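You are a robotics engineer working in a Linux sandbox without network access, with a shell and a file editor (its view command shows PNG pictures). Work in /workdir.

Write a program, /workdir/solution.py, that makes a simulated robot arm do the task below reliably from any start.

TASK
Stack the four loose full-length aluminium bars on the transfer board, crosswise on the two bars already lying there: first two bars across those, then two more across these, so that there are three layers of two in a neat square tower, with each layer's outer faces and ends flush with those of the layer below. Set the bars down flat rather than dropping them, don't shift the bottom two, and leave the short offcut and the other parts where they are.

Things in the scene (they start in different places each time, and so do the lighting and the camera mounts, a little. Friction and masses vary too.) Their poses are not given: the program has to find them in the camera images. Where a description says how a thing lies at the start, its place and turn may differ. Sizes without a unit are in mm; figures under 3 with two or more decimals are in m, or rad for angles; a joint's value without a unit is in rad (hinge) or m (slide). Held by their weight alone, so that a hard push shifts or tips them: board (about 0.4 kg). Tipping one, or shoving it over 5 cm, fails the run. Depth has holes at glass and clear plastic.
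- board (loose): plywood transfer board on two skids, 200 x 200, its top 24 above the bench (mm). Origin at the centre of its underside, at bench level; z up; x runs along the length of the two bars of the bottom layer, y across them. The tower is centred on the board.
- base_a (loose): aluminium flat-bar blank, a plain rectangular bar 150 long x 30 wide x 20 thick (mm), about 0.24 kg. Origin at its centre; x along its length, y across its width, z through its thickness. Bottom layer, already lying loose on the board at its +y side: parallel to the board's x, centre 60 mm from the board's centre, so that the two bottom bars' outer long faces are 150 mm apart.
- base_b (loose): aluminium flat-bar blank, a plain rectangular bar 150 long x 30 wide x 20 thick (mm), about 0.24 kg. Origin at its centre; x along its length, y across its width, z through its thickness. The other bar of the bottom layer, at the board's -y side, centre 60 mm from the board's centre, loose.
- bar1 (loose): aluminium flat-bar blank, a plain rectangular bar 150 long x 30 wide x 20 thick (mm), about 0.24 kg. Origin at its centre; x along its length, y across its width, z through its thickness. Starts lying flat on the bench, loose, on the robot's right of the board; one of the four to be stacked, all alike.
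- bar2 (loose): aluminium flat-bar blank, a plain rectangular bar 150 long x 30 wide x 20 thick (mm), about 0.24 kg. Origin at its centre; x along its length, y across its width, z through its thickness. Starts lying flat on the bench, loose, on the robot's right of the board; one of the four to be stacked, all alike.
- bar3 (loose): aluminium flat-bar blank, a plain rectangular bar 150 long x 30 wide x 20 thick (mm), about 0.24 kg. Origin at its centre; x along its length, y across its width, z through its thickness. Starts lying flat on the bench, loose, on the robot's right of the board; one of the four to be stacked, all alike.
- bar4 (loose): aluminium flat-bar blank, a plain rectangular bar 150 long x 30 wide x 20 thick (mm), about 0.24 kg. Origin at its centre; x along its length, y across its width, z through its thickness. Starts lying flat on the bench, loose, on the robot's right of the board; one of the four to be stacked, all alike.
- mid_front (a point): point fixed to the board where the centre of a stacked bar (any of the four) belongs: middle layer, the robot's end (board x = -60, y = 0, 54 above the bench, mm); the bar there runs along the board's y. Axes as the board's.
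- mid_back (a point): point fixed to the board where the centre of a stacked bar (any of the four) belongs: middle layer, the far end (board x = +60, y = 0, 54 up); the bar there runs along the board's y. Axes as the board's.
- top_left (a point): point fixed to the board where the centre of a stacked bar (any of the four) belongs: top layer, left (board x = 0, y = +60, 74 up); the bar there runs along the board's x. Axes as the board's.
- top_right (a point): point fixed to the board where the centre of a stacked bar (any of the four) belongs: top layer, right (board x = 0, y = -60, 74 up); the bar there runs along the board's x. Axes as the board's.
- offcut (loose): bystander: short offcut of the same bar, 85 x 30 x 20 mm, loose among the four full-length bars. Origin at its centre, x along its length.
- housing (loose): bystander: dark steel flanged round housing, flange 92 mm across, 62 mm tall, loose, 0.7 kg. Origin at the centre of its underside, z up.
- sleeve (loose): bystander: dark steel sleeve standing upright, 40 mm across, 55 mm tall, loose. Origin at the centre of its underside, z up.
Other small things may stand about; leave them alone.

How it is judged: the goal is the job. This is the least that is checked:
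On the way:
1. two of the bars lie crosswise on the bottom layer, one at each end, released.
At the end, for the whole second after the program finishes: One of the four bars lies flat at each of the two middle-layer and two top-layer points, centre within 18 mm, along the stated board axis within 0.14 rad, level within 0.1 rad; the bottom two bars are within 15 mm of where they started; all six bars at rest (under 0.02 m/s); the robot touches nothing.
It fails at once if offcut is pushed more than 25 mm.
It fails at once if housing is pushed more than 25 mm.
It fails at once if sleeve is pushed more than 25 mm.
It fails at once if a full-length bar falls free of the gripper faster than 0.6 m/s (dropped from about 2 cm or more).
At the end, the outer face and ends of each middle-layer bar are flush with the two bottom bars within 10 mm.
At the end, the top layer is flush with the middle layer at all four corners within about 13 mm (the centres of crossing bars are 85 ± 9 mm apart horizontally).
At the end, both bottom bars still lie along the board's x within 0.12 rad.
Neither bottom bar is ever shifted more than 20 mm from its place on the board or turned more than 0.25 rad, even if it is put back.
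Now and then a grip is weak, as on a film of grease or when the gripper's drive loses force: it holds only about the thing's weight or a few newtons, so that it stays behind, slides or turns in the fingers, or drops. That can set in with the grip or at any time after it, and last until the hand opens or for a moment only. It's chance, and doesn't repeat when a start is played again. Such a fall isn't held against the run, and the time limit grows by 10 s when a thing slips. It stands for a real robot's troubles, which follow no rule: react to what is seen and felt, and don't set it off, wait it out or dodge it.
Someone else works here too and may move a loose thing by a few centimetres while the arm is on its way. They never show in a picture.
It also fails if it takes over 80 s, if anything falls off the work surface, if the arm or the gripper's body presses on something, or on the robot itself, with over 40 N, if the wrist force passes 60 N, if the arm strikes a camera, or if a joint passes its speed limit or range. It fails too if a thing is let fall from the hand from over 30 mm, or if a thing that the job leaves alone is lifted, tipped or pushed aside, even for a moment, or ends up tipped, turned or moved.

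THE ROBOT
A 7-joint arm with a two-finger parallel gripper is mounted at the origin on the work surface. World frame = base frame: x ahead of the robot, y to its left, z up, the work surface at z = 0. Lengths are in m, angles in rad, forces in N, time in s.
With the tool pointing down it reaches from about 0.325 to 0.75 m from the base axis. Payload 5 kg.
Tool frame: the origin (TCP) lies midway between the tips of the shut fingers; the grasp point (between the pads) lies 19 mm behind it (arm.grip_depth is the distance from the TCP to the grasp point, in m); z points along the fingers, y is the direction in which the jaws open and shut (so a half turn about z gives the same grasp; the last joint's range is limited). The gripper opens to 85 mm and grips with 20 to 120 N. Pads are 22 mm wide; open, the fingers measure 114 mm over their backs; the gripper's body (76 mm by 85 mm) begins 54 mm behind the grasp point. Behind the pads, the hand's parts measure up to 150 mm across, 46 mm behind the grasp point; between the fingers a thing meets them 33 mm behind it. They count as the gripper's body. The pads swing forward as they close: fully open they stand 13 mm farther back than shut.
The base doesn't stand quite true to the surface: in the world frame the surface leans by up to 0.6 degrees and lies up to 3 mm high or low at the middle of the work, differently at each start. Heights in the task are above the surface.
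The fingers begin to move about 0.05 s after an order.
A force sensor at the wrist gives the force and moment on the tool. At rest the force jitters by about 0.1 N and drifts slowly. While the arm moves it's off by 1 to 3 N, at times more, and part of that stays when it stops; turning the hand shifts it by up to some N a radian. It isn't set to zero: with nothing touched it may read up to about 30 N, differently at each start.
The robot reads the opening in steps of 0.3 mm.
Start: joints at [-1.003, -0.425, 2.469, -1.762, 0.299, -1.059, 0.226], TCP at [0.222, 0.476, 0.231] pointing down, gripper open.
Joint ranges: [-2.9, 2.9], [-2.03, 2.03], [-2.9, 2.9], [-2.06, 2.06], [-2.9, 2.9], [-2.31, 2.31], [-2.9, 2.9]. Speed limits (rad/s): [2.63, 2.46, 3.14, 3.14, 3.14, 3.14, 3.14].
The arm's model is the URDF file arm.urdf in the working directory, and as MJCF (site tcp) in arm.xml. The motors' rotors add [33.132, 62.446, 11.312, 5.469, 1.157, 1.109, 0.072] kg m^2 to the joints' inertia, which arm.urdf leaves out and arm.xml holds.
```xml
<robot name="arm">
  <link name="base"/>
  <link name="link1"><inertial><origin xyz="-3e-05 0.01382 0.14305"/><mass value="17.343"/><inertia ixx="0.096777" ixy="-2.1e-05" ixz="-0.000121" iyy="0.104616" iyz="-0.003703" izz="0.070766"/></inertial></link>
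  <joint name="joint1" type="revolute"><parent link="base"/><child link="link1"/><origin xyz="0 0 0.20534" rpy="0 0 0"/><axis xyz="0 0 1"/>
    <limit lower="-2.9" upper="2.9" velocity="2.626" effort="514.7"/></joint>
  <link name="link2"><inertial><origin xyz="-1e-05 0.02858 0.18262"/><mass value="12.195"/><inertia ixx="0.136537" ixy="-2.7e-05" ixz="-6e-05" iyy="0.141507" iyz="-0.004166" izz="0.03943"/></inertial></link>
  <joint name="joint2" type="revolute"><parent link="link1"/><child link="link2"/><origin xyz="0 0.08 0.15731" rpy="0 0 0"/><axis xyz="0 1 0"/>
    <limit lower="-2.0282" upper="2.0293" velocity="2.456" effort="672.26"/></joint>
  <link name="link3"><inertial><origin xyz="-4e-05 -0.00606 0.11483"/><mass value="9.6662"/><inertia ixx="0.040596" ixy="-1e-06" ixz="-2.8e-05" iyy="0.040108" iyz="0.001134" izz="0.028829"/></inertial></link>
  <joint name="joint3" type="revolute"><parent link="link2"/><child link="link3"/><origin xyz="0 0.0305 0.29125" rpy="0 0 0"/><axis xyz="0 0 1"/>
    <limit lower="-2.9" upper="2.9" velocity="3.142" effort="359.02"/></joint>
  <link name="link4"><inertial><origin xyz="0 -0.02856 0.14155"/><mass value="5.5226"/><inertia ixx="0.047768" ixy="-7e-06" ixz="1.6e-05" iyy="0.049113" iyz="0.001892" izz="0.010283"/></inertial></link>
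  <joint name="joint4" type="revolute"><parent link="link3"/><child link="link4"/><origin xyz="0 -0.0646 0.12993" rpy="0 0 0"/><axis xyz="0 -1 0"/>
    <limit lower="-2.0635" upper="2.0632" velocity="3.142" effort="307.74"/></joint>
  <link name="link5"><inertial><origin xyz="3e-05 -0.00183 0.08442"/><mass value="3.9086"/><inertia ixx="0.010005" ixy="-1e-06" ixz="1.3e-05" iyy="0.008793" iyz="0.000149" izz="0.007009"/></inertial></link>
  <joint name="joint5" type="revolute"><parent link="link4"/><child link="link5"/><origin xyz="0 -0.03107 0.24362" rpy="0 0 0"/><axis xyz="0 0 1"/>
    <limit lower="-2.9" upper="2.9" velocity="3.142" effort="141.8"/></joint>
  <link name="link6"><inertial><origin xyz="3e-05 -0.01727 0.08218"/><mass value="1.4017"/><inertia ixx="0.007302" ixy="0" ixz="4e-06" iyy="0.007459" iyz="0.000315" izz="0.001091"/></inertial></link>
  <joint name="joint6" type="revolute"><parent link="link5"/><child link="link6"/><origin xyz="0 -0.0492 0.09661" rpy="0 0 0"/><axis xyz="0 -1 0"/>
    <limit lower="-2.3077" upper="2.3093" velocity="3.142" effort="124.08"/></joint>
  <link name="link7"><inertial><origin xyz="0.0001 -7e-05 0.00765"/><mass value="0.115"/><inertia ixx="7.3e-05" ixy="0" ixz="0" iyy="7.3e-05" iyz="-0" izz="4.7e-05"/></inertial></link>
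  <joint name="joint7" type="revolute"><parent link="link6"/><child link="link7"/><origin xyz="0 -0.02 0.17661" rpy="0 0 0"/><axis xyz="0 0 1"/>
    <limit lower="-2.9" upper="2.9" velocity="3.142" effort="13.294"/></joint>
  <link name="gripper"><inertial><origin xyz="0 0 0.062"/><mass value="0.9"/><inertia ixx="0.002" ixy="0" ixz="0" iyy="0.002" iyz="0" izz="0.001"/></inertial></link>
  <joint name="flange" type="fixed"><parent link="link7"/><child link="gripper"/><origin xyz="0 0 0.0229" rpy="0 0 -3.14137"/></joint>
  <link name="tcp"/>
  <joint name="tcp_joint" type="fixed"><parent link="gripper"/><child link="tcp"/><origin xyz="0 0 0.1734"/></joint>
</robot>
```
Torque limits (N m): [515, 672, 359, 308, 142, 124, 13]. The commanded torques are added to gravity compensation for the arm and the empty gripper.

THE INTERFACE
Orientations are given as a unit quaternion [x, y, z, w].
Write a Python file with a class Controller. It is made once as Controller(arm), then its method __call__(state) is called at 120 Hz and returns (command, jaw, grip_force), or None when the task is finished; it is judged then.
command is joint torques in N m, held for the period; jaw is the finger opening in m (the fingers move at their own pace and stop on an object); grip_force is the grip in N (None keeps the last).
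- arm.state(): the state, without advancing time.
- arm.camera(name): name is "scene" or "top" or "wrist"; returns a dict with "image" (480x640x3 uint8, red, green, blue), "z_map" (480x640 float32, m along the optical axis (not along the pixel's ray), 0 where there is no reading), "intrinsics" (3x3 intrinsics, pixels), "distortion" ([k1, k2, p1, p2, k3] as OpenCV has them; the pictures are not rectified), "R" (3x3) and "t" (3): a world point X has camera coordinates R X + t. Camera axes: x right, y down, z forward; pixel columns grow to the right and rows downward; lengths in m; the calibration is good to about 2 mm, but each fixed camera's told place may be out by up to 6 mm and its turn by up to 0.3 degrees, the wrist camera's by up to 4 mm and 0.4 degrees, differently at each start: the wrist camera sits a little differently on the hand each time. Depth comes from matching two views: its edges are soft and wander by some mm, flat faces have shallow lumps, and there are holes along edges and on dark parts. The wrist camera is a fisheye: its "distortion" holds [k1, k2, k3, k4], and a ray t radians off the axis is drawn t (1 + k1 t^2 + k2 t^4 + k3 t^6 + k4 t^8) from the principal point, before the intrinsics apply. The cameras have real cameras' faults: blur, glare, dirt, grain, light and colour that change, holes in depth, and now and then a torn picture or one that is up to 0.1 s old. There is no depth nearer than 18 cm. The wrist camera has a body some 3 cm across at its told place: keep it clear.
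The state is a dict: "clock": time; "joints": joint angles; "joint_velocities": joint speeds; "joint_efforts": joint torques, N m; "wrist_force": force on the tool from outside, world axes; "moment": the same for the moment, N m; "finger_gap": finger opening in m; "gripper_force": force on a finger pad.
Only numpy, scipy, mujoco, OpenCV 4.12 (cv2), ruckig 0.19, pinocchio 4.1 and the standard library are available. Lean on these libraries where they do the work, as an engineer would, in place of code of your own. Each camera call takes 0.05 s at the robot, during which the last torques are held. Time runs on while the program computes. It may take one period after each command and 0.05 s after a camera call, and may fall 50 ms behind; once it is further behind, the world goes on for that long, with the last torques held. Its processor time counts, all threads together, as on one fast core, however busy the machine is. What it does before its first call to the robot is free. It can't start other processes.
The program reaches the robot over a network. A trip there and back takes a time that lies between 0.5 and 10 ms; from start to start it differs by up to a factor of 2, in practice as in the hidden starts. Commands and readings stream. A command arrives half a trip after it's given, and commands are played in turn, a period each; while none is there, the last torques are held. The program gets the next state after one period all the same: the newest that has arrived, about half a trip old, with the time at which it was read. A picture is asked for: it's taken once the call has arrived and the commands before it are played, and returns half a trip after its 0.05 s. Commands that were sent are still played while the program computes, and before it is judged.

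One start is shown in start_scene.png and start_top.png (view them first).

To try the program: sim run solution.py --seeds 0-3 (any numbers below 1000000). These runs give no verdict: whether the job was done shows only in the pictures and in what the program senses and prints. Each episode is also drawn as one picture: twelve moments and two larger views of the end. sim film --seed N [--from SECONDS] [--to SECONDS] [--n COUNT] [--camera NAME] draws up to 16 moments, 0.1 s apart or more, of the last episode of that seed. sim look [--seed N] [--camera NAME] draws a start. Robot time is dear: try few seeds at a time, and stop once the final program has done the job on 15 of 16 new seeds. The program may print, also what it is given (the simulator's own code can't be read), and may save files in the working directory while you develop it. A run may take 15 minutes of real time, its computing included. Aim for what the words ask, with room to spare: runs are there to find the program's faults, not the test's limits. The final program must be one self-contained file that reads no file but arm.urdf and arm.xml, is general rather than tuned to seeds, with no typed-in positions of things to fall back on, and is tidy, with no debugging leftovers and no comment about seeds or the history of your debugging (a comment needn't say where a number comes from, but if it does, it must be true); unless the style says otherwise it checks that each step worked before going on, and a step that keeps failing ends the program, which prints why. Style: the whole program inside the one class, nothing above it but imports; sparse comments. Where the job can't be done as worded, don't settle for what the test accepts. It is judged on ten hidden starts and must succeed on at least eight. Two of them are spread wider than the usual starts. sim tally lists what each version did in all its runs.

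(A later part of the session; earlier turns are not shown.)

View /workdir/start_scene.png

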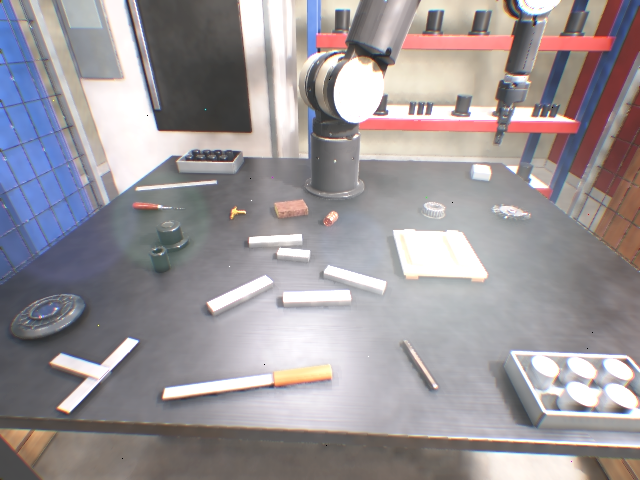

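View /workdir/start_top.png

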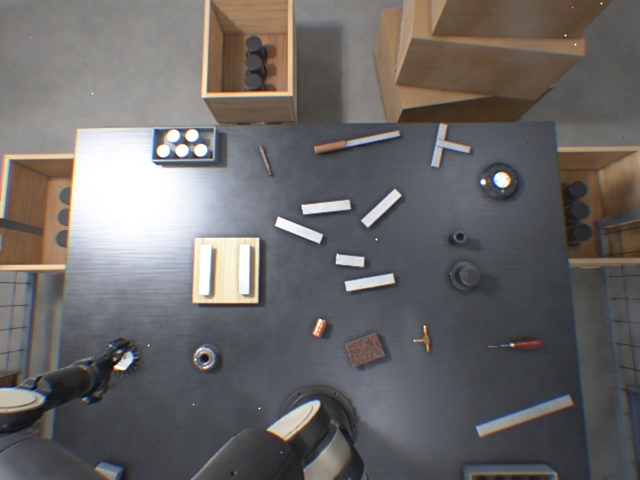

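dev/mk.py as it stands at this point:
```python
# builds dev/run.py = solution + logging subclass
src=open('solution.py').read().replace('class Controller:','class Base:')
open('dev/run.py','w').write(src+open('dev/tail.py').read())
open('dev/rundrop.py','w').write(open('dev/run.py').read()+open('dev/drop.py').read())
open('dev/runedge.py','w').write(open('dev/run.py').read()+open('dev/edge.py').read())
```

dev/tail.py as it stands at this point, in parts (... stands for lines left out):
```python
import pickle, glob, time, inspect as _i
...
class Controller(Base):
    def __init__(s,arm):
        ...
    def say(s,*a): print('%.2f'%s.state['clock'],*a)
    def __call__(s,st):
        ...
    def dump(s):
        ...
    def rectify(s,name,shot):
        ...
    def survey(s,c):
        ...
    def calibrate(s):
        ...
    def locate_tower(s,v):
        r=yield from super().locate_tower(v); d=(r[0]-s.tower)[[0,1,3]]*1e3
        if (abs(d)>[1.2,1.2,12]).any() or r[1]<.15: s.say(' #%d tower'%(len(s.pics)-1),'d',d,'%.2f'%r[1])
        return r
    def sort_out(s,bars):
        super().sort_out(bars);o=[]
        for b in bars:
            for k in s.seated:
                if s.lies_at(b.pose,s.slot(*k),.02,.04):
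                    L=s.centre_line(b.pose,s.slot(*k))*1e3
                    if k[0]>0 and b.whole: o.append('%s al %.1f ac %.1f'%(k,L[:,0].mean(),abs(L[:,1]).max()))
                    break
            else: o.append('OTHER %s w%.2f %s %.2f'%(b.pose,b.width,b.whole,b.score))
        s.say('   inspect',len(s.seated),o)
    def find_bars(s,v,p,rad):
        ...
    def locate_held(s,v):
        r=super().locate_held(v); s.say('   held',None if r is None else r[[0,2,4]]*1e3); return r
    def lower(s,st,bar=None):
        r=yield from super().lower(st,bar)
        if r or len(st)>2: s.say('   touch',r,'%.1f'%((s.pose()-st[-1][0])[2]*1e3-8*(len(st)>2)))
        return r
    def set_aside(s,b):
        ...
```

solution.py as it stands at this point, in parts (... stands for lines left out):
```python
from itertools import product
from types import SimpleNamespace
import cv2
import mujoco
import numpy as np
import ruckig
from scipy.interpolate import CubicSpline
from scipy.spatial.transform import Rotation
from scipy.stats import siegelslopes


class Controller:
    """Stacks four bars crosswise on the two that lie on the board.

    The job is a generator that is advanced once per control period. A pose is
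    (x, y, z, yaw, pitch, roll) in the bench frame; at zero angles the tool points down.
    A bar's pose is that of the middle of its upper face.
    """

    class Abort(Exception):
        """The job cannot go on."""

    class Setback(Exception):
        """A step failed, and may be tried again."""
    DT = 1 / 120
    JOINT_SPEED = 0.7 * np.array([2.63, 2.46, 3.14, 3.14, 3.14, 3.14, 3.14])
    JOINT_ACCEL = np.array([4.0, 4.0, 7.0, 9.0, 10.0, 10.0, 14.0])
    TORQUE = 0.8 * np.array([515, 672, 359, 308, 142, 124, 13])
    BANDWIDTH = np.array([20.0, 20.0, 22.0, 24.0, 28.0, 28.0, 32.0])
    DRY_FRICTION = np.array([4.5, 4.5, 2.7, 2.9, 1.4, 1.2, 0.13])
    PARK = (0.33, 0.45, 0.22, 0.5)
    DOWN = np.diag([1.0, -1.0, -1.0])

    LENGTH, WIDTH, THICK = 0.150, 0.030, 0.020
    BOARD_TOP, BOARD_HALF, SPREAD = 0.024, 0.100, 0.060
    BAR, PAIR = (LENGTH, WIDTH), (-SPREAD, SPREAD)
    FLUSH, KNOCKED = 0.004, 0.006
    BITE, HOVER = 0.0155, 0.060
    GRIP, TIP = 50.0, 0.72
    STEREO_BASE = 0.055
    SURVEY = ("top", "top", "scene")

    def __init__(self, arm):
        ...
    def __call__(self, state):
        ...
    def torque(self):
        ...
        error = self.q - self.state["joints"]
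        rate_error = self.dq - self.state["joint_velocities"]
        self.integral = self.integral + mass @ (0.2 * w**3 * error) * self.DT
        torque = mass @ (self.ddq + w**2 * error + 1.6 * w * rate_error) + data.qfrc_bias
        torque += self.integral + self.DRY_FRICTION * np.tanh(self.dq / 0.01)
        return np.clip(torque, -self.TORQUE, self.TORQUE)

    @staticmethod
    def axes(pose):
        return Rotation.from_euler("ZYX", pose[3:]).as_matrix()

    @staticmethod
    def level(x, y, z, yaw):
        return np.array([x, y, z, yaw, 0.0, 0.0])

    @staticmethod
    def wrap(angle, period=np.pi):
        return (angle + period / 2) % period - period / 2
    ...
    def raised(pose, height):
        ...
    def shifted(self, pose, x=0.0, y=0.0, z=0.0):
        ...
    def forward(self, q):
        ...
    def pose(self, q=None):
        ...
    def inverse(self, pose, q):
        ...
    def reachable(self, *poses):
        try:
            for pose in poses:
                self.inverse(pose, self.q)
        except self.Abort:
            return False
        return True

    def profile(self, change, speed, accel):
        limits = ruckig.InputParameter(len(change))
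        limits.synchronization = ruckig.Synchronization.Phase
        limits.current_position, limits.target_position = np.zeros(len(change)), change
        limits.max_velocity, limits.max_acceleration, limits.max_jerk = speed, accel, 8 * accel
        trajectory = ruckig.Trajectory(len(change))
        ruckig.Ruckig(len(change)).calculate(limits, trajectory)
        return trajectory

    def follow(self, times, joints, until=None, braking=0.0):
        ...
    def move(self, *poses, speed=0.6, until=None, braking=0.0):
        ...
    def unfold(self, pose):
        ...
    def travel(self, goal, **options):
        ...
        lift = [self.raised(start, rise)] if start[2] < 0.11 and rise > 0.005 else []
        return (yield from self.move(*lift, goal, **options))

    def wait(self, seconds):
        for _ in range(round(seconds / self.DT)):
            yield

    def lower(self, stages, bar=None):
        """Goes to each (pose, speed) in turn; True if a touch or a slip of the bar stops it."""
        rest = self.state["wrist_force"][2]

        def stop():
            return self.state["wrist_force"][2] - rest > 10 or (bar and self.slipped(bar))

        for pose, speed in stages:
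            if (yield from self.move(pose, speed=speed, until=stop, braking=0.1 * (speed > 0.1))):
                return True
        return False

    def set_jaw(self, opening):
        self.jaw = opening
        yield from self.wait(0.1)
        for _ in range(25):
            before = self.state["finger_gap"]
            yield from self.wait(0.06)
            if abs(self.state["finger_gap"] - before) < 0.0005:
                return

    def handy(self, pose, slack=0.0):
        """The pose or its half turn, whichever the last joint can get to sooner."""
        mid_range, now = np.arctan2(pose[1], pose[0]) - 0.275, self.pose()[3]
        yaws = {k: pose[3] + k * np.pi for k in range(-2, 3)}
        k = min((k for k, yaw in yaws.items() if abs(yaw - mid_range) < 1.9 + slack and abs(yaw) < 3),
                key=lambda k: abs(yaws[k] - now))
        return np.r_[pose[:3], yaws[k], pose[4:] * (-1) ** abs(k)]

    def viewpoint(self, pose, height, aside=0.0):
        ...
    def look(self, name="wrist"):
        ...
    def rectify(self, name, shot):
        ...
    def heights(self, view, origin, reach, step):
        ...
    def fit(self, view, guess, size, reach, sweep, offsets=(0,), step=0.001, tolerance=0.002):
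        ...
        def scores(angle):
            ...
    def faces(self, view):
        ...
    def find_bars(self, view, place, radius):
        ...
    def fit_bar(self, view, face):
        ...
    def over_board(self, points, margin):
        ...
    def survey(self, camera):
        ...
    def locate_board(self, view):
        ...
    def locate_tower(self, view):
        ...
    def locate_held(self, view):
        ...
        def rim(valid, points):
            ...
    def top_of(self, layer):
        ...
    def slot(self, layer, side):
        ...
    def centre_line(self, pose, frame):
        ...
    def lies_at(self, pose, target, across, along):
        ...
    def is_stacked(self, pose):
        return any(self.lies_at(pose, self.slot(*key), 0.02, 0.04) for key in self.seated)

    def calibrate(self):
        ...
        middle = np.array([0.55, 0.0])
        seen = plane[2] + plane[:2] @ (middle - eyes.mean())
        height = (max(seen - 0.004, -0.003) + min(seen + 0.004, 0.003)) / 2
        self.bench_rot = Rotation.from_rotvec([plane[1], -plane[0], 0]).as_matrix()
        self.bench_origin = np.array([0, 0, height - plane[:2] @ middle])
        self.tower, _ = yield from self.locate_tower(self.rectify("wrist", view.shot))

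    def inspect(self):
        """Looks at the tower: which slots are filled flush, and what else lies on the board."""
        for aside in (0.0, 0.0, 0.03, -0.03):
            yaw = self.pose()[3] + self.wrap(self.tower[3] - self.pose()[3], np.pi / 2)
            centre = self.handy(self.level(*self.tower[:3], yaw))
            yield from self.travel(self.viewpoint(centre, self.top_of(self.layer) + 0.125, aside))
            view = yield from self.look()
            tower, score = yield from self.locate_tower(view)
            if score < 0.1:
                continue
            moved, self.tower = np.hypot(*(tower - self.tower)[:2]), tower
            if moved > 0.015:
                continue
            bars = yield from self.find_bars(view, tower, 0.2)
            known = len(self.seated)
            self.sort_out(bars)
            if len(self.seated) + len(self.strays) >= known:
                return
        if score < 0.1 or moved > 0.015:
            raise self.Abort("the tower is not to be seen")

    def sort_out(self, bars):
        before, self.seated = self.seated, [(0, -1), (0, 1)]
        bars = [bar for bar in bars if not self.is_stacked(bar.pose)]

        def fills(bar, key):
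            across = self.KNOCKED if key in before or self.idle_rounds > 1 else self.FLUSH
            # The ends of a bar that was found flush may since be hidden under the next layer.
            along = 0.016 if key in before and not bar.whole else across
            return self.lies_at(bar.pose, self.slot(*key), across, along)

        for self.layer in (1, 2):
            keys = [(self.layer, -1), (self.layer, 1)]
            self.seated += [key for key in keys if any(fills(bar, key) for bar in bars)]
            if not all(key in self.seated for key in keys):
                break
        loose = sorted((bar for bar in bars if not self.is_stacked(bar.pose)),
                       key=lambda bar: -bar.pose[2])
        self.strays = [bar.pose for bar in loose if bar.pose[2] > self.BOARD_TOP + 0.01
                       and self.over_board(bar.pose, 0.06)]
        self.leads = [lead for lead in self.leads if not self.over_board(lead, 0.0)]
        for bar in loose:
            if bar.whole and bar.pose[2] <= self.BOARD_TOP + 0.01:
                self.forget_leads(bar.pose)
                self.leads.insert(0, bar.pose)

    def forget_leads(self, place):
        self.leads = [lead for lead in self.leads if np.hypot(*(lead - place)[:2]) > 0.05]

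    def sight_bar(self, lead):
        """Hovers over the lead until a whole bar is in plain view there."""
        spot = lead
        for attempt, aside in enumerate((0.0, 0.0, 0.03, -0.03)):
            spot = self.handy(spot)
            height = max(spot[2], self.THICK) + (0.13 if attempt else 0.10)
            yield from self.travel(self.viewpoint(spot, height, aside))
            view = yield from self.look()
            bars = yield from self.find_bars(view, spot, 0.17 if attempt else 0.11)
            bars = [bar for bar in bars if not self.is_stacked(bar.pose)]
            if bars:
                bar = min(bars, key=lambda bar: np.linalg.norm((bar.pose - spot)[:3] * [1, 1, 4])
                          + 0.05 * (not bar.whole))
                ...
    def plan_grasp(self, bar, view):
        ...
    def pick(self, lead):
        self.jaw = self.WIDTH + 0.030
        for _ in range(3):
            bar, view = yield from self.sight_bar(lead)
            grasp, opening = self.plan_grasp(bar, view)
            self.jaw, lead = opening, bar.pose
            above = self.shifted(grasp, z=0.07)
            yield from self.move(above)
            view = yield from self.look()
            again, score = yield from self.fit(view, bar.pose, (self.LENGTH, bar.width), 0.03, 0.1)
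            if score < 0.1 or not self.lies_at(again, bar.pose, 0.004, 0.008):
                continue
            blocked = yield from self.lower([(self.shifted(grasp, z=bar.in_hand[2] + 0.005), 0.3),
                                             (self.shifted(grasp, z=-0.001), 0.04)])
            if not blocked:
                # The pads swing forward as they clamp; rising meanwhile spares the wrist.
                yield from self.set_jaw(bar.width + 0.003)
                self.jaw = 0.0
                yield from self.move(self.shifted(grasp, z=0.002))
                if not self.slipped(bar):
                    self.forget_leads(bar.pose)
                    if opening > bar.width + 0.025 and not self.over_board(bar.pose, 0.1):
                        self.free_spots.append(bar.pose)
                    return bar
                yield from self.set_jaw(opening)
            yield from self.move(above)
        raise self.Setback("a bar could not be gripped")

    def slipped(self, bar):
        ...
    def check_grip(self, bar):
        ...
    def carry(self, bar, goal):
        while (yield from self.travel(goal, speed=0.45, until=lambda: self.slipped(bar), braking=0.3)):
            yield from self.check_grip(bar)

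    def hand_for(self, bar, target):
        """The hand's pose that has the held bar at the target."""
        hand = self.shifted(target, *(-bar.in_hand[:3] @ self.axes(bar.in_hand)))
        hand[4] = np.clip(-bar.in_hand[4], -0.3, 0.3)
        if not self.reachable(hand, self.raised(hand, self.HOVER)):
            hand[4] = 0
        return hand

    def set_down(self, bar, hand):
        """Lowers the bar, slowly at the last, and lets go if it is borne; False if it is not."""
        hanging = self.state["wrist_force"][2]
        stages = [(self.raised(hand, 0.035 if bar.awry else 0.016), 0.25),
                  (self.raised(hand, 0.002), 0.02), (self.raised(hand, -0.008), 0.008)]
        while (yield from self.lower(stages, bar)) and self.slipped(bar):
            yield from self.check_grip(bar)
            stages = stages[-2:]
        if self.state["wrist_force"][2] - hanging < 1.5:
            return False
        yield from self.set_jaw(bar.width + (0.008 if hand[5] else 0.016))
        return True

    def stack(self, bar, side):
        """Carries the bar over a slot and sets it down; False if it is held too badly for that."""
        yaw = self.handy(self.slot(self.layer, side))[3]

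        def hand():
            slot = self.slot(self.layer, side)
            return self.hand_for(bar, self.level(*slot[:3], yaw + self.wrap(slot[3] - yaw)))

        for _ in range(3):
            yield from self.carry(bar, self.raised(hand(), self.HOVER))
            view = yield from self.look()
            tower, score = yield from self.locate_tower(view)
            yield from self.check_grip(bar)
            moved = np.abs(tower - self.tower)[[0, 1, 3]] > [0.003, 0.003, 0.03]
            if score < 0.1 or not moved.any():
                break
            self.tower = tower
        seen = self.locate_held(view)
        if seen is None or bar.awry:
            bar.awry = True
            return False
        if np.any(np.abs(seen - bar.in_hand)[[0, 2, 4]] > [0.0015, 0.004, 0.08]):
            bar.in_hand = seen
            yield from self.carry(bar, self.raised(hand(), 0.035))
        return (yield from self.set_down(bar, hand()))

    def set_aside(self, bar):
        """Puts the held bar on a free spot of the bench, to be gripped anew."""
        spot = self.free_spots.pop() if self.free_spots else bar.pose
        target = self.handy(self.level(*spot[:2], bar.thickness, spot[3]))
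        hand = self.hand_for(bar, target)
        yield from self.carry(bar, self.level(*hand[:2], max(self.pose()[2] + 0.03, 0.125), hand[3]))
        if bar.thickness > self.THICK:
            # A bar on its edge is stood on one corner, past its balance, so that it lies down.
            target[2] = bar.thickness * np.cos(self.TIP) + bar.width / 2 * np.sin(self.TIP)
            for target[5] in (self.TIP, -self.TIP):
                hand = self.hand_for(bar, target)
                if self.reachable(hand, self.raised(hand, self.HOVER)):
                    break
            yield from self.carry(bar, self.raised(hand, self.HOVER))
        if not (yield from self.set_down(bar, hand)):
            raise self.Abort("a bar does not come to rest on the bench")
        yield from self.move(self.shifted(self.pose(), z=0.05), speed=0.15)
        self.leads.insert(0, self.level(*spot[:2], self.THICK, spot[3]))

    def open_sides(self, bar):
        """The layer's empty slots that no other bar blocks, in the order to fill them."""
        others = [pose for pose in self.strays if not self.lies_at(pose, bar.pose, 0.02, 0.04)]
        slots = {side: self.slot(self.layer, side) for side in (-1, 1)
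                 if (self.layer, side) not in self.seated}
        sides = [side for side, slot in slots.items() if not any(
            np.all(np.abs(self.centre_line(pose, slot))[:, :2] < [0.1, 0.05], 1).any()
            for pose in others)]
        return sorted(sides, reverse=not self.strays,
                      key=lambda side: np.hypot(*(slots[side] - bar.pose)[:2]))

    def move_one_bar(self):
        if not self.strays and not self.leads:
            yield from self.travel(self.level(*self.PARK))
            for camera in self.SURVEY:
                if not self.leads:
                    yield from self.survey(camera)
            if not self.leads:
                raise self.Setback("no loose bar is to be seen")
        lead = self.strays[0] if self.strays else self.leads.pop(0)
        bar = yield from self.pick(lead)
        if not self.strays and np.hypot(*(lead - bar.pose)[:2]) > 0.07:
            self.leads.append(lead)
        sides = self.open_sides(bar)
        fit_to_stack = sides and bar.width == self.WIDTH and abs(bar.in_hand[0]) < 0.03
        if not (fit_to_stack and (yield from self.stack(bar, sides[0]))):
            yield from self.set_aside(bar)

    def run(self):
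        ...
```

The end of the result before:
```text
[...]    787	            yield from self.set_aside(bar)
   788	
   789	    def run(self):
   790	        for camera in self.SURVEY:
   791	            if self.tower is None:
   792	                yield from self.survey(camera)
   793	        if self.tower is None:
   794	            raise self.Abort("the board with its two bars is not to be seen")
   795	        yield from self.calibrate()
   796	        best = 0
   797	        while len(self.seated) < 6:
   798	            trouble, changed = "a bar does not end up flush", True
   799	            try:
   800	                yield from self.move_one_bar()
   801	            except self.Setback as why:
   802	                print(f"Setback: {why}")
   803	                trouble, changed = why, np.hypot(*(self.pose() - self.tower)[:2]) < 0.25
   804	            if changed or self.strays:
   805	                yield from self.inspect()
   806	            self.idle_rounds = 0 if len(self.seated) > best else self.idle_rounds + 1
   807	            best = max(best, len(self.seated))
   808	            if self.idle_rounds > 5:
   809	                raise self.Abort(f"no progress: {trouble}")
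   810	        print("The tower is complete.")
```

```bash
cd /workdir; python - <<'E'
s=open('solution.py').read()
def rep(a,b,new):
    global s
    i=s.index(a);j=s.index(b,i);s=s[:i]+new+s[j:]
def sub(a,b):
    global s
    assert a in s,a
    s=s.replace(a,b)
rep("    def lower(","    def set_jaw(",'''    def lift_force(self):
        return self.state["wrist_force"][2]

    def lower(self, stages, limit, bar=None):
        """Goes to each (pose, speed) in turn; True if the force limit or a slip stops it."""
        def stop():
            return self.lift_force() > limit or (bar and self.slipped(bar))

        for pose, speed in stages:
            if (yield from self.move(pose, speed=speed, until=stop)):
                return True
        return False

''')
rep("            blocked = yield from self.lower","                # The pads swing",'''            stages = [(self.shifted(grasp, z=bar.in_hand[2] + 0.005), 0.3),
                      (self.shifted(grasp, z=-0.001), 0.04)]
            if not (yield from self.lower(stages, self.lift_force() + self.TOUCH)):
''')
rep("    def set_down(","    def stack(",'''    def set_down(self, bar, hand):
        """Lowers the bar, slowly at the last, and lets go if it is borne; False if it is not."""
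        hanging = self.lift_force()
        stages = [(self.raised(hand, 0.035 if bar.awry else 0.016), 0.25),
                  (self.raised(hand, 0.002), 0.02), (self.raised(hand, -0.008), 0.008)]
        while (yield from self.lower(stages, hanging + self.TOUCH, bar)) and self.slipped(bar):
            yield from self.check_grip(bar)
            stages = stages[-2:]
        if self.pose()[2] > hand[2] + 0.004:
            # An early touch may be the low end of a bar that has turned; pressing levels it.
            yield from self.lower([(self.raised(hand, -0.002), 0.012)], hanging + 2 * self.TOUCH)
        if self.lift_force() < hanging + 1.5:
            return False
        yield from self.set_jaw(bar.width + (0.008 if hand[5] else 0.016))
        return True

''')
rep("    def inspect(","    def forget_leads(",'''    def inspect(self):
        """Looks at the tower: which slots are filled flush, and what else lies on the board."""
        before = self.seated
        for aside in (0.0, 0.03, -0.03, 0.0):
            yaw = self.pose()[3] + self.wrap(self.tower[3] - self.pose()[3], np.pi / 2)
            centre = self.handy(self.level(*self.tower[:3], yaw))
            yield from self.travel(self.viewpoint(centre, self.top_of(self.layer) + 0.125, aside))
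            view = yield from self.look()
            tower, score = yield from self.locate_tower(view)
            if score < 0.1:
                continue
            moved, self.tower = np.hypot(*(tower - self.tower)[:2]), tower
            if moved > 0.015:
                continue
            bars = yield from self.find_bars(view, tower, 0.2)
            self.sort_out(view, bars, before)
            if self.strays or all(self.is_vacant(view, key) for key in self.empty_slots()):
                return
        raise self.Abort("what lies on the board cannot be made out")

    def empty_slots(self):
        return [(self.layer, side) for side in (-1, 1) if (self.layer, side) not in self.seated]

    def is_vacant(self, view, key):
        heights = self.heights(view, self.slot(*key), 0.06, 0.002)
        return np.mean(heights[25:-25] < -0.005) > 0.5

    def is_filled(self, view, bars, key, was_filled):
        slot = self.slot(*key)
        there = [bar for bar in bars if self.lies_at(bar.pose, slot, 0.02, 0.04)]
        if not there:
            return was_filled and not self.is_vacant(view, key)
        across = self.KNOCKED if was_filled or self.idle_rounds > 1 else self.FLUSH
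        # The ends of a bar that was found flush may since be hidden under the next layer.
        along = 0.016 if was_filled and not there[0].whole else across
        return self.lies_at(there[0].pose, slot, across, along)

    def sort_out(self, view, bars, before):
        self.seated = [(0, -1), (0, 1)]
        for layer in (1, 2):
            self.layer = layer
            self.seated += [key for key in self.empty_slots()
                            if self.is_filled(view, bars, key, key in before)]
            if self.empty_slots():
                break
        self.strays = []
        self.leads = [lead for lead in self.leads if not self.over_board(lead, 0.0)]
        for bar in sorted(bars, key=lambda bar: -bar.pose[2]):
            if self.is_stacked(bar.pose):
                continue
            if bar.pose[2] > self.BOARD_TOP + 0.01 and self.over_board(bar.pose, 0.06):
                self.strays.append(bar.pose)
            elif bar.whole:
                self.forget_leads(bar.pose)
                self.leads.insert(0, bar.pose)

''')
rep("    def set_aside(","    def move_one_bar(",'''    def set_aside(self, bar):
        """Puts the held bar where a bar was taken from the bench, to be gripped anew."""
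        spots = [spot for spot in self.free_spots
                 if all(np.hypot(*(spot - lead)[:2]) > 0.06 for lead in self.leads)]
        spot = spots[-1] if spots else bar.pose
        target = self.handy(self.level(*spot[:2], bar.thickness, spot[3]))
        hand = self.hand_for(bar, target)
        height = max(self.pose()[2] + 0.03, 0.125)
        yield from self.carry(bar, self.level(*hand[:2], height, hand[3]))
        if bar.thickness > self.THICK:
            # A bar on its edge is stood on one corner, past its balance, so that it lies down.
            target[2] = bar.thickness * np.cos(self.TIP) + bar.width / 2 * np.sin(self.TIP)
            for roll in (self.TIP, -self.TIP):
                hand = self.hand_for(bar, np.r_[target[:5], roll])
                if self.reachable(hand, self.raised(hand, self.HOVER)):
                    break
            yield from self.carry(bar, self.raised(hand, self.HOVER))
        if not (yield from self.set_down(bar, hand)):
            raise self.Abort("a bar does not come to rest on the bench")
        yield from self.move(self.shifted(self.pose(), z=0.05), speed=0.15)
        self.leads.insert(0, self.level(*spot[:2], self.THICK, spot[3]))

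    def open_slots(self, bar):
        """The layer's empty slots that no other bar blocks, in the order to fill them."""
        others = [pose for pose in self.strays if not self.lies_at(pose, bar.pose, 0.02, 0.04)]
        keys = [key for key in self.empty_slots() if not any(
            np.all(np.abs(self.centre_line(pose, self.slot(*key)))[:, :2] < [0.1, 0.05], 1).any()
            for pose in others)]
        return sorted(keys, reverse=not self.strays,
                      key=lambda key: np.hypot(*(self.slot(*key) - bar.pose)[:2]))

''')
sub("sides = self.open_sides(bar)\n        fit_to_stack = sides and","keys = self.open_slots(bar)\n        fit_to_stack = keys and")
sub("self.stack(bar, sides[0])","self.stack(bar, keys[0])");sub("def stack(self, bar, side)","def stack(self, bar, key)");sub("self.slot(self.layer, side)","self.slot(*key)")
sub("> [0.003, 0.003, 0.03]","> [0.004, 0.004, 0.03]")
rep("    FLUSH, KNOCKED","    SURVEY =",'''    FLUSH, KNOCKED = 0.004, 0.006  # misfit let stand: when set down, and later
    BITE = 0.0155  # how far the fingertips reach down a bar's sides
    HOVER = 0.060
    TIP = 0.72
    GRIP, TOUCH = 50.0, 10.0
    STEREO_BASE = 0.055
''')
sub("    A bar's pose is that of the middle of its upper face.\n","""    A bar's pose is that of the middle of its upper face. A slot is named (layer, side); a lead
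    is a place where a loose bar is thought to lie; a stray is a bar on the board in no slot.
""")
sub("    def profile(self, change, speed, accel):","    @staticmethod\n    def profile(change, speed, accel):")
sub('''        k = min((k for k, yaw in yaws.items() if abs(yaw - mid_range) < 1.9 + slack and abs(yaw) < 3),
                key=lambda k: abs(yaws[k] - now))
''','''        turns = [k for k, yaw in yaws.items() if abs(yaw - mid_range) < 1.9 + slack and abs(yaw) < 3]
        k = min(turns, key=lambda k: abs(yaws[k] - now))
''')
sub('''        while (yield from self.travel(goal, speed=0.45, until=lambda: self.slipped(bar), braking=0.3)):
''','''        while (yield from self.travel(goal, speed=0.45, braking=0.3,
                                      until=lambda: self.slipped(bar))):
''')
open('solution.py','w').write(s)
t=open('dev/tail.py').read().replace("def lower(s,st,bar=None)","def lower(s,st,lim,bar=None)").replace("lower(st,bar)","lower(st,lim,bar)").replace("sort_out(s,bars)","sort_out(s,v,bars,bf)").replace("super().sort_out(bars)","super().sort_out(v,bars,bf)");open('dev/tail.py','w').write(t)
E
sed -n 255,560p solution.py; python dev/mk.py; rm data/r*; sim run dev/rundrop.py --seeds 20-23 | grep -v -e 'touch True -\?0\.[0-4]' -e ' tower d' -e drawn
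```

```text
        """Where the wrist camera has the place in full view, clear of the fingers."""
        spot = self.shifted(self.level(*pose[:2], height, pose[3]), x=-0.04, y=aside)
        radius = np.hypot(*spot[:2])
        spot[:2] *= np.clip(radius, 0.34, np.sqrt(0.765**2 - (height + 0.01) ** 2)) / radius
        return spot

    # Vision

    def look(self, name="wrist"):
        """A picture as heights above the bench, which is found anew in each picture."""
        # A picture may be 0.1 s old, and the last torque is held while it is taken.
        yield from self.wait(0.11)
        for _ in range(4):
            self.coasting = True
            yield
            shot = self.arm.camera(name)
            self.coasting = False
            view = self.rectify(name, shot)
            yield
            if view:
                return view
        raise self.Abort(f"the {name} camera does not show the bench")

    def rectify(self, name, shot):
        intrinsics, distortion = np.array(shot["intrinsics"]), np.array(shot["distortion"])
        lens = cv2.fisheye if name == "wrist" else cv2
        if name not in self.rays:
            pixels = np.mgrid[:640:4, :480:4].T.astype(float) + 1.5
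            coarse = lens.undistortPoints(pixels.reshape(-1, 1, 2), intrinsics, distortion)
            rays = cv2.resize(coarse.reshape(pixels.shape), (640, 480))
            self.rays[name] = np.dstack([rays, np.ones((480, 640))]).astype(np.float32)
        rot = self.bench_rot.T @ shot["R"].T
        eye = self.bench_rot.T @ (-shot["R"].T @ shot["t"] - self.bench_origin)
        if name == "wrist":
            eye = eye + self.axes(self.pose()) @ self.mount_error
        depth = cv2.medianBlur(shot["z_map"], 5)
        points = self.rays[name] * depth[..., None]

        sample = points[::6, ::6][depth[::6, ::6] > 0] @ rot.T + eye
        sample = sample[(np.abs(sample[:, 2]) < 0.02) & (np.hypot(*sample[:, :2].T) < 0.9)]
        if len(sample) < 300:
            return None
        design = np.c_[sample[:, :2] - eye[:2], np.ones(len(sample))]
        residual = sample[:, 2] - np.percentile(sample[:, 2], 30)
        for band in (0.009, 0.006, 0.004, 0.003):
            near = np.abs(residual) < band
            plane = np.linalg.lstsq(design[near], sample[near, 2], rcond=None)[0]
            residual = sample[:, 2] - design @ plane
        rot = Rotation.from_rotvec([-plane[1], plane[0], 0]).as_matrix() @ rot
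        eye = eye - [0, 0, plane[2]]
        points = cv2.transform(points, np.c_[rot, eye])
        return SimpleNamespace(lens=lens, intrinsics=intrinsics, distortion=distortion, rot=rot,
                               eye=eye, points=points, valid=depth > 0, plane=plane, shot=shot)

    def heights(self, view, origin, reach, step):
        """Lays a grid in the origin's plane; how far above it is what shows behind each node."""
        axes = self.axes(origin)
        middle = round(reach / step)
        grid = np.array([[1 / step, 0, middle], [0, 1 / step, middle], [0, 0, 1]])
        to_camera = view.rot.T @ np.c_[axes[:, :2], origin[:3] - view.eye]
        maps = view.lens.initUndistortRectifyMap(
            view.intrinsics, view.distortion, np.eye(3), grid @ np.linalg.inv(to_camera),
            (2 * middle + 1,) * 2, cv2.CV_32FC1)
        above = cv2.transform(view.points, np.r_[axes[:, 2], -axes[:, 2] @ origin[:3]][None])
        above[~view.valid] = np.nan
        return cv2.remap(above, *maps, cv2.INTER_NEAREST, borderValue=np.nan)

    def fit(self, view, guess, size, reach, sweep, offsets=(0,), step=0.001, tolerance=0.002):
        """Slides and turns rectangles, `offsets` across, in the guess's plane to fit best.

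        A node counts for the fit where the plane is solid, against it where the camera sees
        through the plane, and not at all where it is hidden. Solid beyond an end counts against.
        """
        span = reach + np.hypot(size[0] / 2, max(offsets) + size[1] / 2) + 6 * step
        heights = self.heights(view, guess, span, step)
        solid = (np.abs(heights) < tolerance).astype(np.float32)
        votes = solid - 2 * (heights <= -tolerance).astype(np.float32)
        middle, slack = len(votes) // 2, round(reach / step)
        long, wide = round(size[0] / step), round(size[1] / step)
        nodes = np.arange(-slack, slack + 1)

        def scores(angle):
            warp = cv2.getRotationMatrix2D((middle, middle), np.degrees(angle), 1)
            turned = cv2.warpAffine(votes, warp, votes.shape)
            ends = cv2.blur(np.maximum(turned, 0), (4, wide))
            beyond = np.roll(ends, long // 2 + 3, 1) + np.roll(ends, -long // 2 - 3, 1)
            mean = cv2.blur(turned, (long, wide)) - 8 / long * beyond
            rows = [middle + round(offset / step) for offset in offsets]
            return sum(mean[row - slack:row + slack + 1, middle - slack:middle + slack + 1]
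                       for row in rows) / len(rows)

        angle = 0.0
        for spread, spacing in ((sweep, 0.09), (0.06, 0.02), (0.02, 0.005)):
            angles = angle + spacing * np.arange(-np.ceil(spread / spacing), spread / spacing + 1)
            stack = []
            for trial in angles:
                stack.append(scores(trial))
                if len(stack) % 5 == 0:
                    yield
            stack = np.array(stack)
            angle = angles[stack.max((1, 2)).argmax()]
        weight = np.maximum(stack - stack.max() + 0.5 / long, 0)
        weight /= weight.sum()
        angle = weight.sum((1, 2)) @ angles
        x = (weight.sum((0, 1)) @ nodes - (1 - long % 2) / 2) * step
        y = (weight.sum((0, 2)) @ nodes - (1 - wide % 2) / 2) * step
        turned = Rotation.from_euler("ZYX", guess[3:]) * Rotation.from_rotvec([0, 0, angle])
        return self.shifted(np.r_[guess[:3], turned.as_euler("ZYX")], x, y), stack.max()

    def faces(self, view):
        """The smooth patches above the bench, other than the board: (pitch and roll, points)."""
        points = view.points[::2, ::2]
        height = np.where(view.valid[::2, ::2], points[..., 2], np.float32(-1))
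        rough = cv2.morphologyEx(height, cv2.MORPH_GRADIENT, np.ones((3, 3)))
        smooth = ((height > 0.016) & (rough < 0.003)).astype(np.uint8)
        _, labels, stats, _ = cv2.connectedComponentsWithStats(smooth, connectivity=4)
        for label in np.flatnonzero(stats[1:, cv2.CC_STAT_AREA] > 150) + 1:
            patch = points[labels == label].astype(float)
            for _ in range(3):
                normal = np.linalg.eigh(np.cov(patch.T))[1][:, 0]
                distance = np.abs((patch - patch.mean(0)) @ normal)
                patch = patch[distance <= np.percentile(distance, 85)]
            x, y, z = normal * np.sign(normal[2])
            centre = patch.mean(0)
            if abs(centre[2] - self.BOARD_TOP) < 0.002 and self.over_board(centre, 0.0):
                continue
            if z > np.cos(0.05):
                yield (0.0, 0.0), patch
            elif z > 0.68:
                yield (np.arctan2(x, z), -np.arcsin(y)), patch

    def find_bars(self, view, place, radius):
        """Everything near the place that may be a bar; `whole` if both its ends are seen."""
        bars = []
        for tilt, patch in self.faces(view):
            patch = patch[np.hypot(*(patch[:, :2] - place[:2]).T) < radius]
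            for _ in range(2):
                for bar in bars:
                    local = np.abs((patch - bar.pose[:3]) @ self.axes(bar.pose))
                    patch = patch[np.any(local > [0.08, 0.02, 0.004], 1)]
                if len(patch) < 100:
                    break
                bar = yield from self.fit_bar(view, np.r_[patch.mean(0), 0.0, tilt])
                if bar is None or any(self.lies_at(bar.pose, old.pose, 0.01, 0.1) for old in bars):
                    break
                bars.append(bar)
        return bars

    def fit_bar(self, view, face):
        """The bar, flat or on its edge, that best explains the face; None if neither does."""
        sections = [(self.WIDTH, self.THICK)]
        if face[2] > self.WIDTH - 0.003 and abs(self.wrap(face[2] - self.BOARD_TOP, self.THICK)) > 0.002:
            sections.append((self.THICK, self.WIDTH))
        away = np.abs(np.arange(-85, 86)) / 1000
        bars = []
        for width, thickness in sections:
            pose, score = yield from self.fit(view, face, (self.LENGTH, width), 0.07, np.pi / 2)
            heights = self.heights(view, pose, 0.085, 0.001)
            solid, gone = np.abs(heights) < 0.002, heights <= -0.002
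            inside = away < width / 2 - 0.002
            along = solid[inside].mean(0)
            broken = gone[inside][:, away < 0.07].mean(0).max() > 0.35
            too_wide = solid[np.abs(away - width / 2 - 0.003) < 0.0015].mean() > 0.5
            too_long = min(along[:6].mean(), along[-6:].mean()) > 0.5
            if score > 0.2 and not (broken or too_wide or too_long):
                whole = score > 0.55 and min(along[11:17].mean(), along[-17:-11].mean()) > 0.25
                bars.append(SimpleNamespace(pose=pose, width=width, thickness=thickness,
                                            score=score, whole=whole, awry=False))
        return max(bars, key=lambda bar: bar.score, default=None)

    def over_board(self, points, margin):
        local = (points[..., :2] - self.tower[:2]) @ self.axes(self.tower)[:2, :2]
        return np.abs(local).max(-1) < self.BOARD_HALF + margin

    def survey(self, camera):
        """Rough places of the tower and of all long things, from a fixed camera."""
        view = yield from self.look(camera)
        if self.tower is None:
            guess = self.level(0.5, 0.1, self.top_of(0), 0.0)
            self.tower, score = yield from self.fit(
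                view, guess, self.BAR, 0.45, np.pi / 2, self.PAIR, step=0.004, tolerance=0.011)
            if score < 0.3:
                self.tower = None
                return
        origin, step = self.level(0.5, 0.0, self.THICK, 0.0), 0.003
        heights = self.heights(view, origin, 0.7, step)
        grid = (np.indices(heights.shape).T - len(heights) // 2) * step + origin[:2]
        raised = (heights > -0.011) & (heights < 0.04) & ~self.over_board(grid, 0.01)
        raised = cv2.morphologyEx(raised.astype(np.uint8), cv2.MORPH_OPEN, np.ones((3, 3)))
        yield
        self.leads = []
        for outline in cv2.findContours(raised, cv2.RETR_EXTERNAL, cv2.CHAIN_APPROX_SIMPLE)[0]:
            centre, size, angle = cv2.minAreaRect(outline)
            place = grid[round(centre[1]), round(centre[0])]
            length, area = max(size) * step, cv2.contourArea(outline) * step**2
            if 0.115 < length < 0.33 and area < 0.055 * length and 0.28 < np.hypot(*place) < 0.8 and place[0] > 0.1:
                yaw = np.radians(angle + 90 * (size[1] > size[0]))
                self.leads.append(self.level(*place, self.THICK, yaw))
        self.leads.sort(key=lambda lead: np.hypot(*(lead[:2] - self.tower[:2])))

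    def locate_board(self, view):
        """The board's pose near the tower's, and the share of it that is seen."""
        guess = self.level(*self.tower[:2], self.BOARD_TOP, self.tower[3])
        return (yield from self.fit(view, guess, (2 * self.BOARD_HALF,) * 2, 0.06, 0.4))

    def locate_tower(self, view):
        """The tower's pose by way of the board, whose edges stay in view as the tower grows."""
        board, score = yield from self.locate_board(view)
        tower = self.shifted(board, *self.tower_on_board[:3])
        tower[3] += self.tower_on_board[3]
        return tower, score

    def locate_held(self, view):
        """The held bar's pose in the hand, or None.

        The bar is too near to have depth, so it is read from the hole that it leaves. The hole's
        left rim is the bar's edge as the right-hand stereo eye sees it; its top rim is its end.
        """
        hand = self.pose()
        axes = self.axes(hand)
        eye = (view.eye - hand[:3]) @ axes
        other_eye = eye + self.STEREO_BASE * view.rot[:, 0] @ axes
        inner = (axes @ [0.03, 0, self.BITE] + hand[:3] - view.eye) @ view.rot
        column, row = (view.intrinsics @ inner / inner[2])[:2].astype(int)
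        if view.valid[row, column - 15:column + 15].any():
            return None

        def rim(valid, points):
            """Where the hole ends on each line of pixels, coming from the line's far end."""
            last = valid.shape[1] - 1 - valid[:, ::-1].argmax(1)
            return (points[np.arange(len(last)), last][valid.any(1)] - hand[:3]) @ axes

        lines = np.s_[row - 70:row:3, :column]
        rays = rim(view.valid[lines], view.points[lines]) - other_eye
        lines = np.s_[:row, column - 25:column + 25:3]
        end_rays = rim(view.valid[lines].T, view.points[lines].swapaxes(0, 1)) - eye
        if min(len(rays), len(end_rays)) < 12:
            return None
        edge = other_eye + rays * ((self.WIDTH / 2 - other_eye[1]) / rays[:, 1:2])
        slope, height = siegelslopes(edge[:, 2], edge[:, 0])
        if abs(slope) < 0.08:
            slope, height = 0.0, np.median(edge[:, 2])
        top = np.array([0, 0, height, 0, -np.arctan(slope), 0])
        start, rays = (eye - top[:3]) @ self.axes(top), end_rays @ self.axes(top)
        end = min(np.median(start[0] + (z - start[2]) * rays[:, 0] / rays[:, 2])
                  for z in (0, -self.THICK))
        if abs(end - self.LENGTH / 2) > 0.034 or not -0.005 < height < 0.03:
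            return None
        return self.shifted(top, x=end - self.LENGTH / 2)

    # The job

    def top_of(self, layer):
        return self.BOARD_TOP + (layer + 1) * self.THICK

    def slot(self, layer, side):
        centre = self.level(*self.tower[:2], self.top_of(layer), self.tower[3] + layer * np.pi / 2)
        return self.shifted(centre, y=side * self.SPREAD)

    def centre_line(self, pose, frame):
        """Points from end to end of a bar, in the axes of another pose."""
        line = pose[:3] + np.outer(np.linspace(-0.5, 0.5, 11), self.LENGTH * self.axes(pose)[:, 0])
        return (line - frame[:3]) @ self.axes(frame)

    def lies_at(self, pose, target, across, along):
        line = self.centre_line(pose, target)
        return abs(line[:, 0].mean()) < along and np.all(np.abs(line[:, 1:]) < [across, 0.004])

    def is_stacked(self, pose):
        return any(self.lies_at(pose, self.slot(*key), 0.02, 0.04) for key in self.seated)

    def calibrate(self):
        """Two opposite views of the tower give the bench's lean and the camera's mount error."""
        bearing = np.arctan2(self.tower[1], self.tower[0])
        yaws = [bearing + np.pi / 2, bearing - np.pi / 2]
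        yield from self.unfold(self.viewpoint(self.level(*self.tower[:3], yaws[0]), 0.19))
        sightings = []
        for aside in (0.0, 0.0, 0.03, -0.03, -0.03, 0.03):
            yaw = yaws[len(sightings) % 2]
            yield from self.move(self.viewpoint(self.level(*self.tower[:3], yaw), 0.19, aside))
            view = yield from self.look()
            tower, score = yield from self.fit(view, self.tower, self.BAR, 0.06, 0.4, self.PAIR)
            if score > 0.3:
                self.tower = tower
            if score < 0.55:
                continue
            board, _ = yield from self.locate_board(view)
            offset = np.r_[(tower - board)[:3] @ self.axes(board), tower[3] - board[3]]
            sightings.append((board[:3], offset, view.plane, view.eye[:2]))
            if len(sightings) > 1:
                boards, offsets, planes, eyes = np.array(sightings[-2:], object).T
                error = (boards[0] - boards[1]) / 2 @ self.axes(self.level(0, 0, 0, yaw))
                if np.linalg.norm(error) < 0.009:
                    break
        else:
            raise self.Abort("the wrist camera gets no steady view of the bottom bars")
        self.mount_error, self.tower_on_board, plane = error, offsets.mean(), planes.mean()
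        # The bench is within 3 mm of zero and within 4 mm of what the camera says.
        middle = np.array([0.55, 0.0])
        seen = plane[2] + plane[:2] @ (middle - eyes.mean())
        height = (max(seen - 0.004, -0.003) + min(seen + 0.004, 0.003)) / 2
        self.bench_rot = Rotation.from_rotvec([plane[1], -plane[0], 0]).as_matrix()
        self.bench_origin = np.array([0, 0, height - plane[:2] @ middle])
        self.tower, _ = yield from self.locate_tower(self.rectify("wrist", view.shot))

    def inspect(self):
seed 20: ran (47.42 s)
  peaks (forces smoothed over 0.04 s; joint_speed as a share of its limit): {'wrist_N': 16.34, 'joint_speed': 0.7}; upsets: ['bar1 was moved 26 mm at 5.2 s']
  printed:
    0.26 survey [0.474 0.261 0.044 0.006 0.    0.   ] [(0.44, -0.093, 1.681), (0.524, -0.18, 1.406), (0.635, -0.231, 1.396), (0.365, -0.294, 1.234)]
    4.47 calib [-0.598 -1.566  0.   ] [ 0.     0.    -0.002] [ 0.006 -0.006  1.   ] [ 0.085 -0.72  20.     3.471]
    5.88  #4 lead [ 0.44  -0.093] ['[ 5.61  -9.301] 0.87']
    9.70 DROP 0.02344704972800945
    Setback: a bar slipped from the fingers
    11.72    inspect 2 ['OTHER [0.547 0.267 0.064 1.561 0.    0.   ] w0.03 True 0.90']
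    12.68  #8 lead [0.547 0.267] ['[-63.463 -70.395] part 0.67', '[ 0.556 -0.502] 0.88', '[-66.478  47.173] part 0.68']
    15.91    held [-0.575 13.564 -0.   ]
    17.54    touch True -0.5
    19.24    inspect 3 ['(1, -1) al 1.0 ac 2.6']
    20.75  #12 lead [ 0.524 -0.18 ] ['[-13.23    5.375] 0.86']
    25.22    held [-0.491 13.191 -0.   ]
    28.53    inspect 4 ['(1, 1) al -0.1 ac 0.4', '(1, -1) al 0.9 ac 2.9']
    30.13  #16 lead [ 0.635 -0.231] ['[ 7.904 -9.267] 0.89']
    34.50 DROP 9.042215261228725e-05
    Setback: a bar slipped from the fingers
    36.12    inspect 5 ['(2, -1) al 0.6 ac 2.5']
    37.98  #20 lead [ 0.365 -0.294] ['[  3.123 -11.65 ] 0.90']
    42.77    held [ 0.468 14.078 -0.   ]
    46.12    inspect 6 ['(2, 1) al -1.4 ac 0.3', '(2, -1) al -0.1 ac 1.5']
    The tower is complete.
    data/r241742.pkl
seed 21: ran (62.13 s)
  peaks (forces smoothed over 0.04 s; joint_speed as a share of its limit): {'wrist_N': 15.01, 'joint_speed': 0.7}
  printed:
    0.26 survey [ 0.535  0.346  0.044 -0.433  0.     0.   ] [(0.548, 0.057, 1.34), (0.461, -0.18, 0.896), (0.698, -0.171, 2.063), (0.587, -0.213, 1.571)]
    4.33 calib [-0.886 -2.311  0.   ] [0.    0.    0.006] [-0.009 -0.005  1.   ] [ 1.233  1.185 20.    -1.32 ]
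    5.56  #4 lead [0.548 0.057] ['[-14.536  -8.338] 0.93']
    10.07 DROP 0.0044657650207874594
    Setback: a bar slipped from the fingers
    11.95    inspect 2 ['OTHER [0.467 0.37  0.064 1.199 0.    0.   ] w0.03 True 0.92']
    12.92  #8 lead [0.467 0.37 ] ['[-0.717  0.358] 0.87', '[81.476 27.262] part 0.65', '[ 35.313 -83.381] part 0.69']
    16.13    held [ 0.136 15.422 -0.   ]
    19.32    inspect 3 ['(1, 1) al 0.1 ac 1.6']
    21.02  #12 lead [ 0.461 -0.18 ] ['[-14.739 -11.981] 0.89']
    25.55    held [ 1.083 14.258 -0.   ]
    28.85    inspect 4 ['(1, -1) al 1.6 ac 1.0', '(1, 1) al -0.2 ac 1.7']
    30.66  #16 lead [ 0.698 -0.171] ['[-12.986 -11.027] 0.92']
    34.82 DROP 0.053779148884171776
    Setback: a bar slipped from the fingers
    36.53    inspect 4 ['(1, -1) al 0.4 ac 0.5', 'OTHER [ 0.572  0.492  0.02  -0.635  0.     0.   ] w0.03 True 0.91', '(1, 1) al -0.7 ac 1.3']
    37.88  #19 lead [0.572 0.492] ['[-26.22  -95.901] part 0.55', '[1.038 0.308] 0.88', '[-102.179 -129.729] part 0.68']
    42.14    held [-0.004 15.115 -0.   ]
    45.47    inspect 5 ['(2, 1) al 0.2 ac 0.4']
    47.12  #23 lead [ 0.587 -0.213] ['[-12.028  -8.678] 0.91']
    51.52 DROP 0.010323367258632131
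    Setback: a bar slipped from the fingers
    53.29    inspect 5 ['(2, 1) al 0.1 ac 0.3', 'OTHER [ 0.547  0.404  0.084 -0.396  0.     0.   ] w0.03 True 0.92']
    54.24  #27 lead [0.547 0.404] ['[ 35.461 -82.204] part 0.53', '[0.933 0.511] 0.88', '[-73.903 -35.313] part 0.56']
    57.46    held [-0.308 15.686 -0.   ]
    60.83    inspect 6 ['(2, 1) al -0.2 ac 0.2', '(2, -1) al 0.0 ac 2.1']
    The tower is complete.
    data/r242008.pkl
seed 22: ran (75.78 s)
  peaks (forces smoothed over 0.04 s; joint_speed as a share of its limit): {'wrist_N': 15.96, 'joint_speed': 0.7}
  printed:
    0.26 survey [0.568 0.293 0.044 0.141 0.    0.   ] [(0.566, 0.012, 2.253), (0.671, -0.048, 1.736), (0.443, -0.078, 1.571), (0.479, -0.285, 1.264)]
    4.33 calib [ 2.133 -1.062  0.   ] [0.    0.    0.002] [-0.004 -0.003  1.   ] [-0.577  1.064 20.    -3.465]
    5.64  #4 lead [0.566 0.012] ['[-0.351 -3.994] 0.88']
    8.73 DROP 0.24769092376405377
    Setback: a bar slipped from the fingers
    10.89    inspect 2 ['OTHER [ 0.596  0.145  0.034 -1.072  0.183  0.071] w0.03 False 0.24']
    12.01  #7 lead [0.598 0.166] ['[ -2.311 -20.974] ODD 0.03 [ 0.596  0.145  0.034 -1.065  0.187  0.06 ] 0.86', '[-23.86  71.72] part 0.64']
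    16.18    held [ 1.115 13.711 -0.   ]
    19.40    inspect 3 ['(1, 1) al -1.7 ac 1.6']
    20.73  #11 lead [ 0.671 -0.048] ['[-0.162  1.277] 0.89']
    24.91    held [ 0.348 14.755 -0.   ]
    28.22    inspect 4 ['(1, 1) al -2.4 ac 1.3', '(1, -1) al 0.6 ac 1.8']
    29.60  #15 lead [ 0.443 -0.078] ['[-4.131  3.782] 0.87']
    33.01 DROP 0.2468603779918887
    Setback: a bar slipped from the fingers
    34.85    inspect 3 ['(1, -1) al -0.8 ac 0.4', 'OTHER [0.525 0.286 0.044 0.022 0.    0.   ] w0.03 True 0.87']
    35.88  #18 lead [0.525 0.286] ['[99.499 17.479] part 0.48', '[-0.925 -0.803] 0.88']
    39.88    held [ 0.626 14.144 -0.   ]
    43.17    inspect 4 ['(1, 1) al -0.9 ac 1.2', '(1, -1) al 0.0 ac 2.2']
    44.92  #22 lead [ 0.479 -0.285] ['[-1.169  0.946] 0.89']
    48.91 DROP 0.19172810327916087
    Setback: a bar slipped from the fingers
    50.88    inspect 3 ['OTHER [ 0.633  0.307  0.064 -1.277  0.     0.   ] w0.03 True 0.82', 'OTHER [ 0.551  0.27   0.078 -0.202  0.197 -0.078] w0.02 True 0.94', '(1, 1) al 0.4 ac 1.8']
    52.12  #25 lead [0.551 0.27 ] ['[1.314 0.706] ODD 0.03 [ 0.553  0.271  0.078 -0.136  0.18  -0.047] 0.82', '[ 34.283 -28.682] part 0.50', '[ 5.484 82.232] part 0.58', '[-45.417  16.176] 0.61']
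    54.75 ASIDE
    61.83    inspect 3 ['(1, 1) al -0.4 ac 1.3', 'OTHER [ 0.633  0.304  0.063 -1.266  0.     0.   ] w0.03 True 0.81']
    62.83  #28 lead [0.633 0.304] ['[0.91  0.902] 0.87', '[-50.303 -63.134] part 0.64', '[-78.088  48.548] part 0.51']
    66.21    held [-0.432 14.938 -0.   ]
    69.54    inspect 4 ['(1, 1) al -0.7 ac 0.8', '(1, -1) al 1.0 ac 2.0']
    71.29  #32 lead [ 0.478 -0.284] ['[-1.05  -0.298] 0.89']
    Setback: a bar slipped from the fingers
    Stopped: no progress: a bar slipped from the fingers
    data/r242429.pkl
seed 23: ran (55.35 s)
  peaks (forces smoothed over 0.04 s; joint_speed as a share of its limit): {'wrist_N': 14.89, 'joint_speed': 0.7}; upsets: ['bar1 was moved 27 mm at 20.6 s']
  printed:
    0.26 survey [ 0.568  0.203  0.044 -0.414  0.     0.   ] [(0.704, 0.057, 1.809), (0.617, -0.057, 1.571), (0.443, -0.057, 1.637), (0.518, -0.234, 1.31)]
    4.38 calib [ 1.011 -1.922  0.   ] [0. 0. 0.] [ 0.003 -0.005  1.   ] [ 0.5    0.833 20.    -8.577]
    5.53  #4 lead [0.704 0.057] ['[ -82.121 -117.55 ] part 0.55', '[ 8.259 -2.747] 0.80']
    9.74 DROP 0.008101944814687788
    Setback: a bar slipped from the fingers
    11.69    inspect 2 ['OTHER [0.506 0.23  0.064 1.209 0.    0.   ] w0.03 True 0.90']
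    12.72  #8 lead [0.506 0.23 ] ['[-0.974 -0.833] 0.88', '[87.539 26.805] part 0.64', '[ 43.18  -85.238] part 0.62']
    15.97    held [ 0.65  16.392 -0.   ]
    19.18    inspect 3 ['(1, 1) al 0.5 ac 2.8']
    21.25  #12 lead [ 0.617 -0.057] ['[ 5.076 -3.262] 0.87']
    26.05    held [ 0.407 15.007 -0.   ]
    29.34    inspect 4 ['(1, 1) al 0.4 ac 2.9', '(1, -1) al 0.1 ac 0.8']
    31.37  #16 lead [ 0.443 -0.057] ['[ 6.913 -0.642] 0.87']
    34.69 DROP 0.18057523896105648
    Setback: a bar slipped from the fingers
    36.59    inspect 4 ['OTHER [ 0.569  0.196  0.084 -0.516  0.     0.   ] w0.03 True 0.86', '(1, -1) al 0.5 ac 0.1', '(1, 1) al -0.0 ac 1.9']
    37.56  #19 lead [0.569 0.196] ['[ 58.047 -18.23 ] 0.56', '[-0.791  0.402] 0.89', '[-23.531 -50.886] part 0.56', '[22.334 60.504] part 0.57', '[-52.256  27.867] 0.61']
    41.00    held [ 0.69  15.955 -0.   ]
    44.30    inspect 5 ['(2, 1) al -0.7 ac 0.8']
    45.83  #23 lead [ 0.518 -0.234] ['[-75.225 -91.174] part 0.43', '[25.605 14.013] 0.84']
    49.71 DROP 0.07852676908789477
    Setback: a bar slipped from the fingers
    51.43    inspect 5 ['(2, 1) al -0.7 ac 1.6']
    52.67 survey [ 0.571  0.201  0.044 -0.404  0.     0.   ] [(0.659, 0.423, 3.142)]
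    54.05  #27 lead [0.659 0.423] ['[-2.371  8.072] 0.88']
    Stopped: the pose [ 0.645  0.429  0.088  0.021  0.    -0.   ] is out of reach
    data/r241844.pkl
4 run
```

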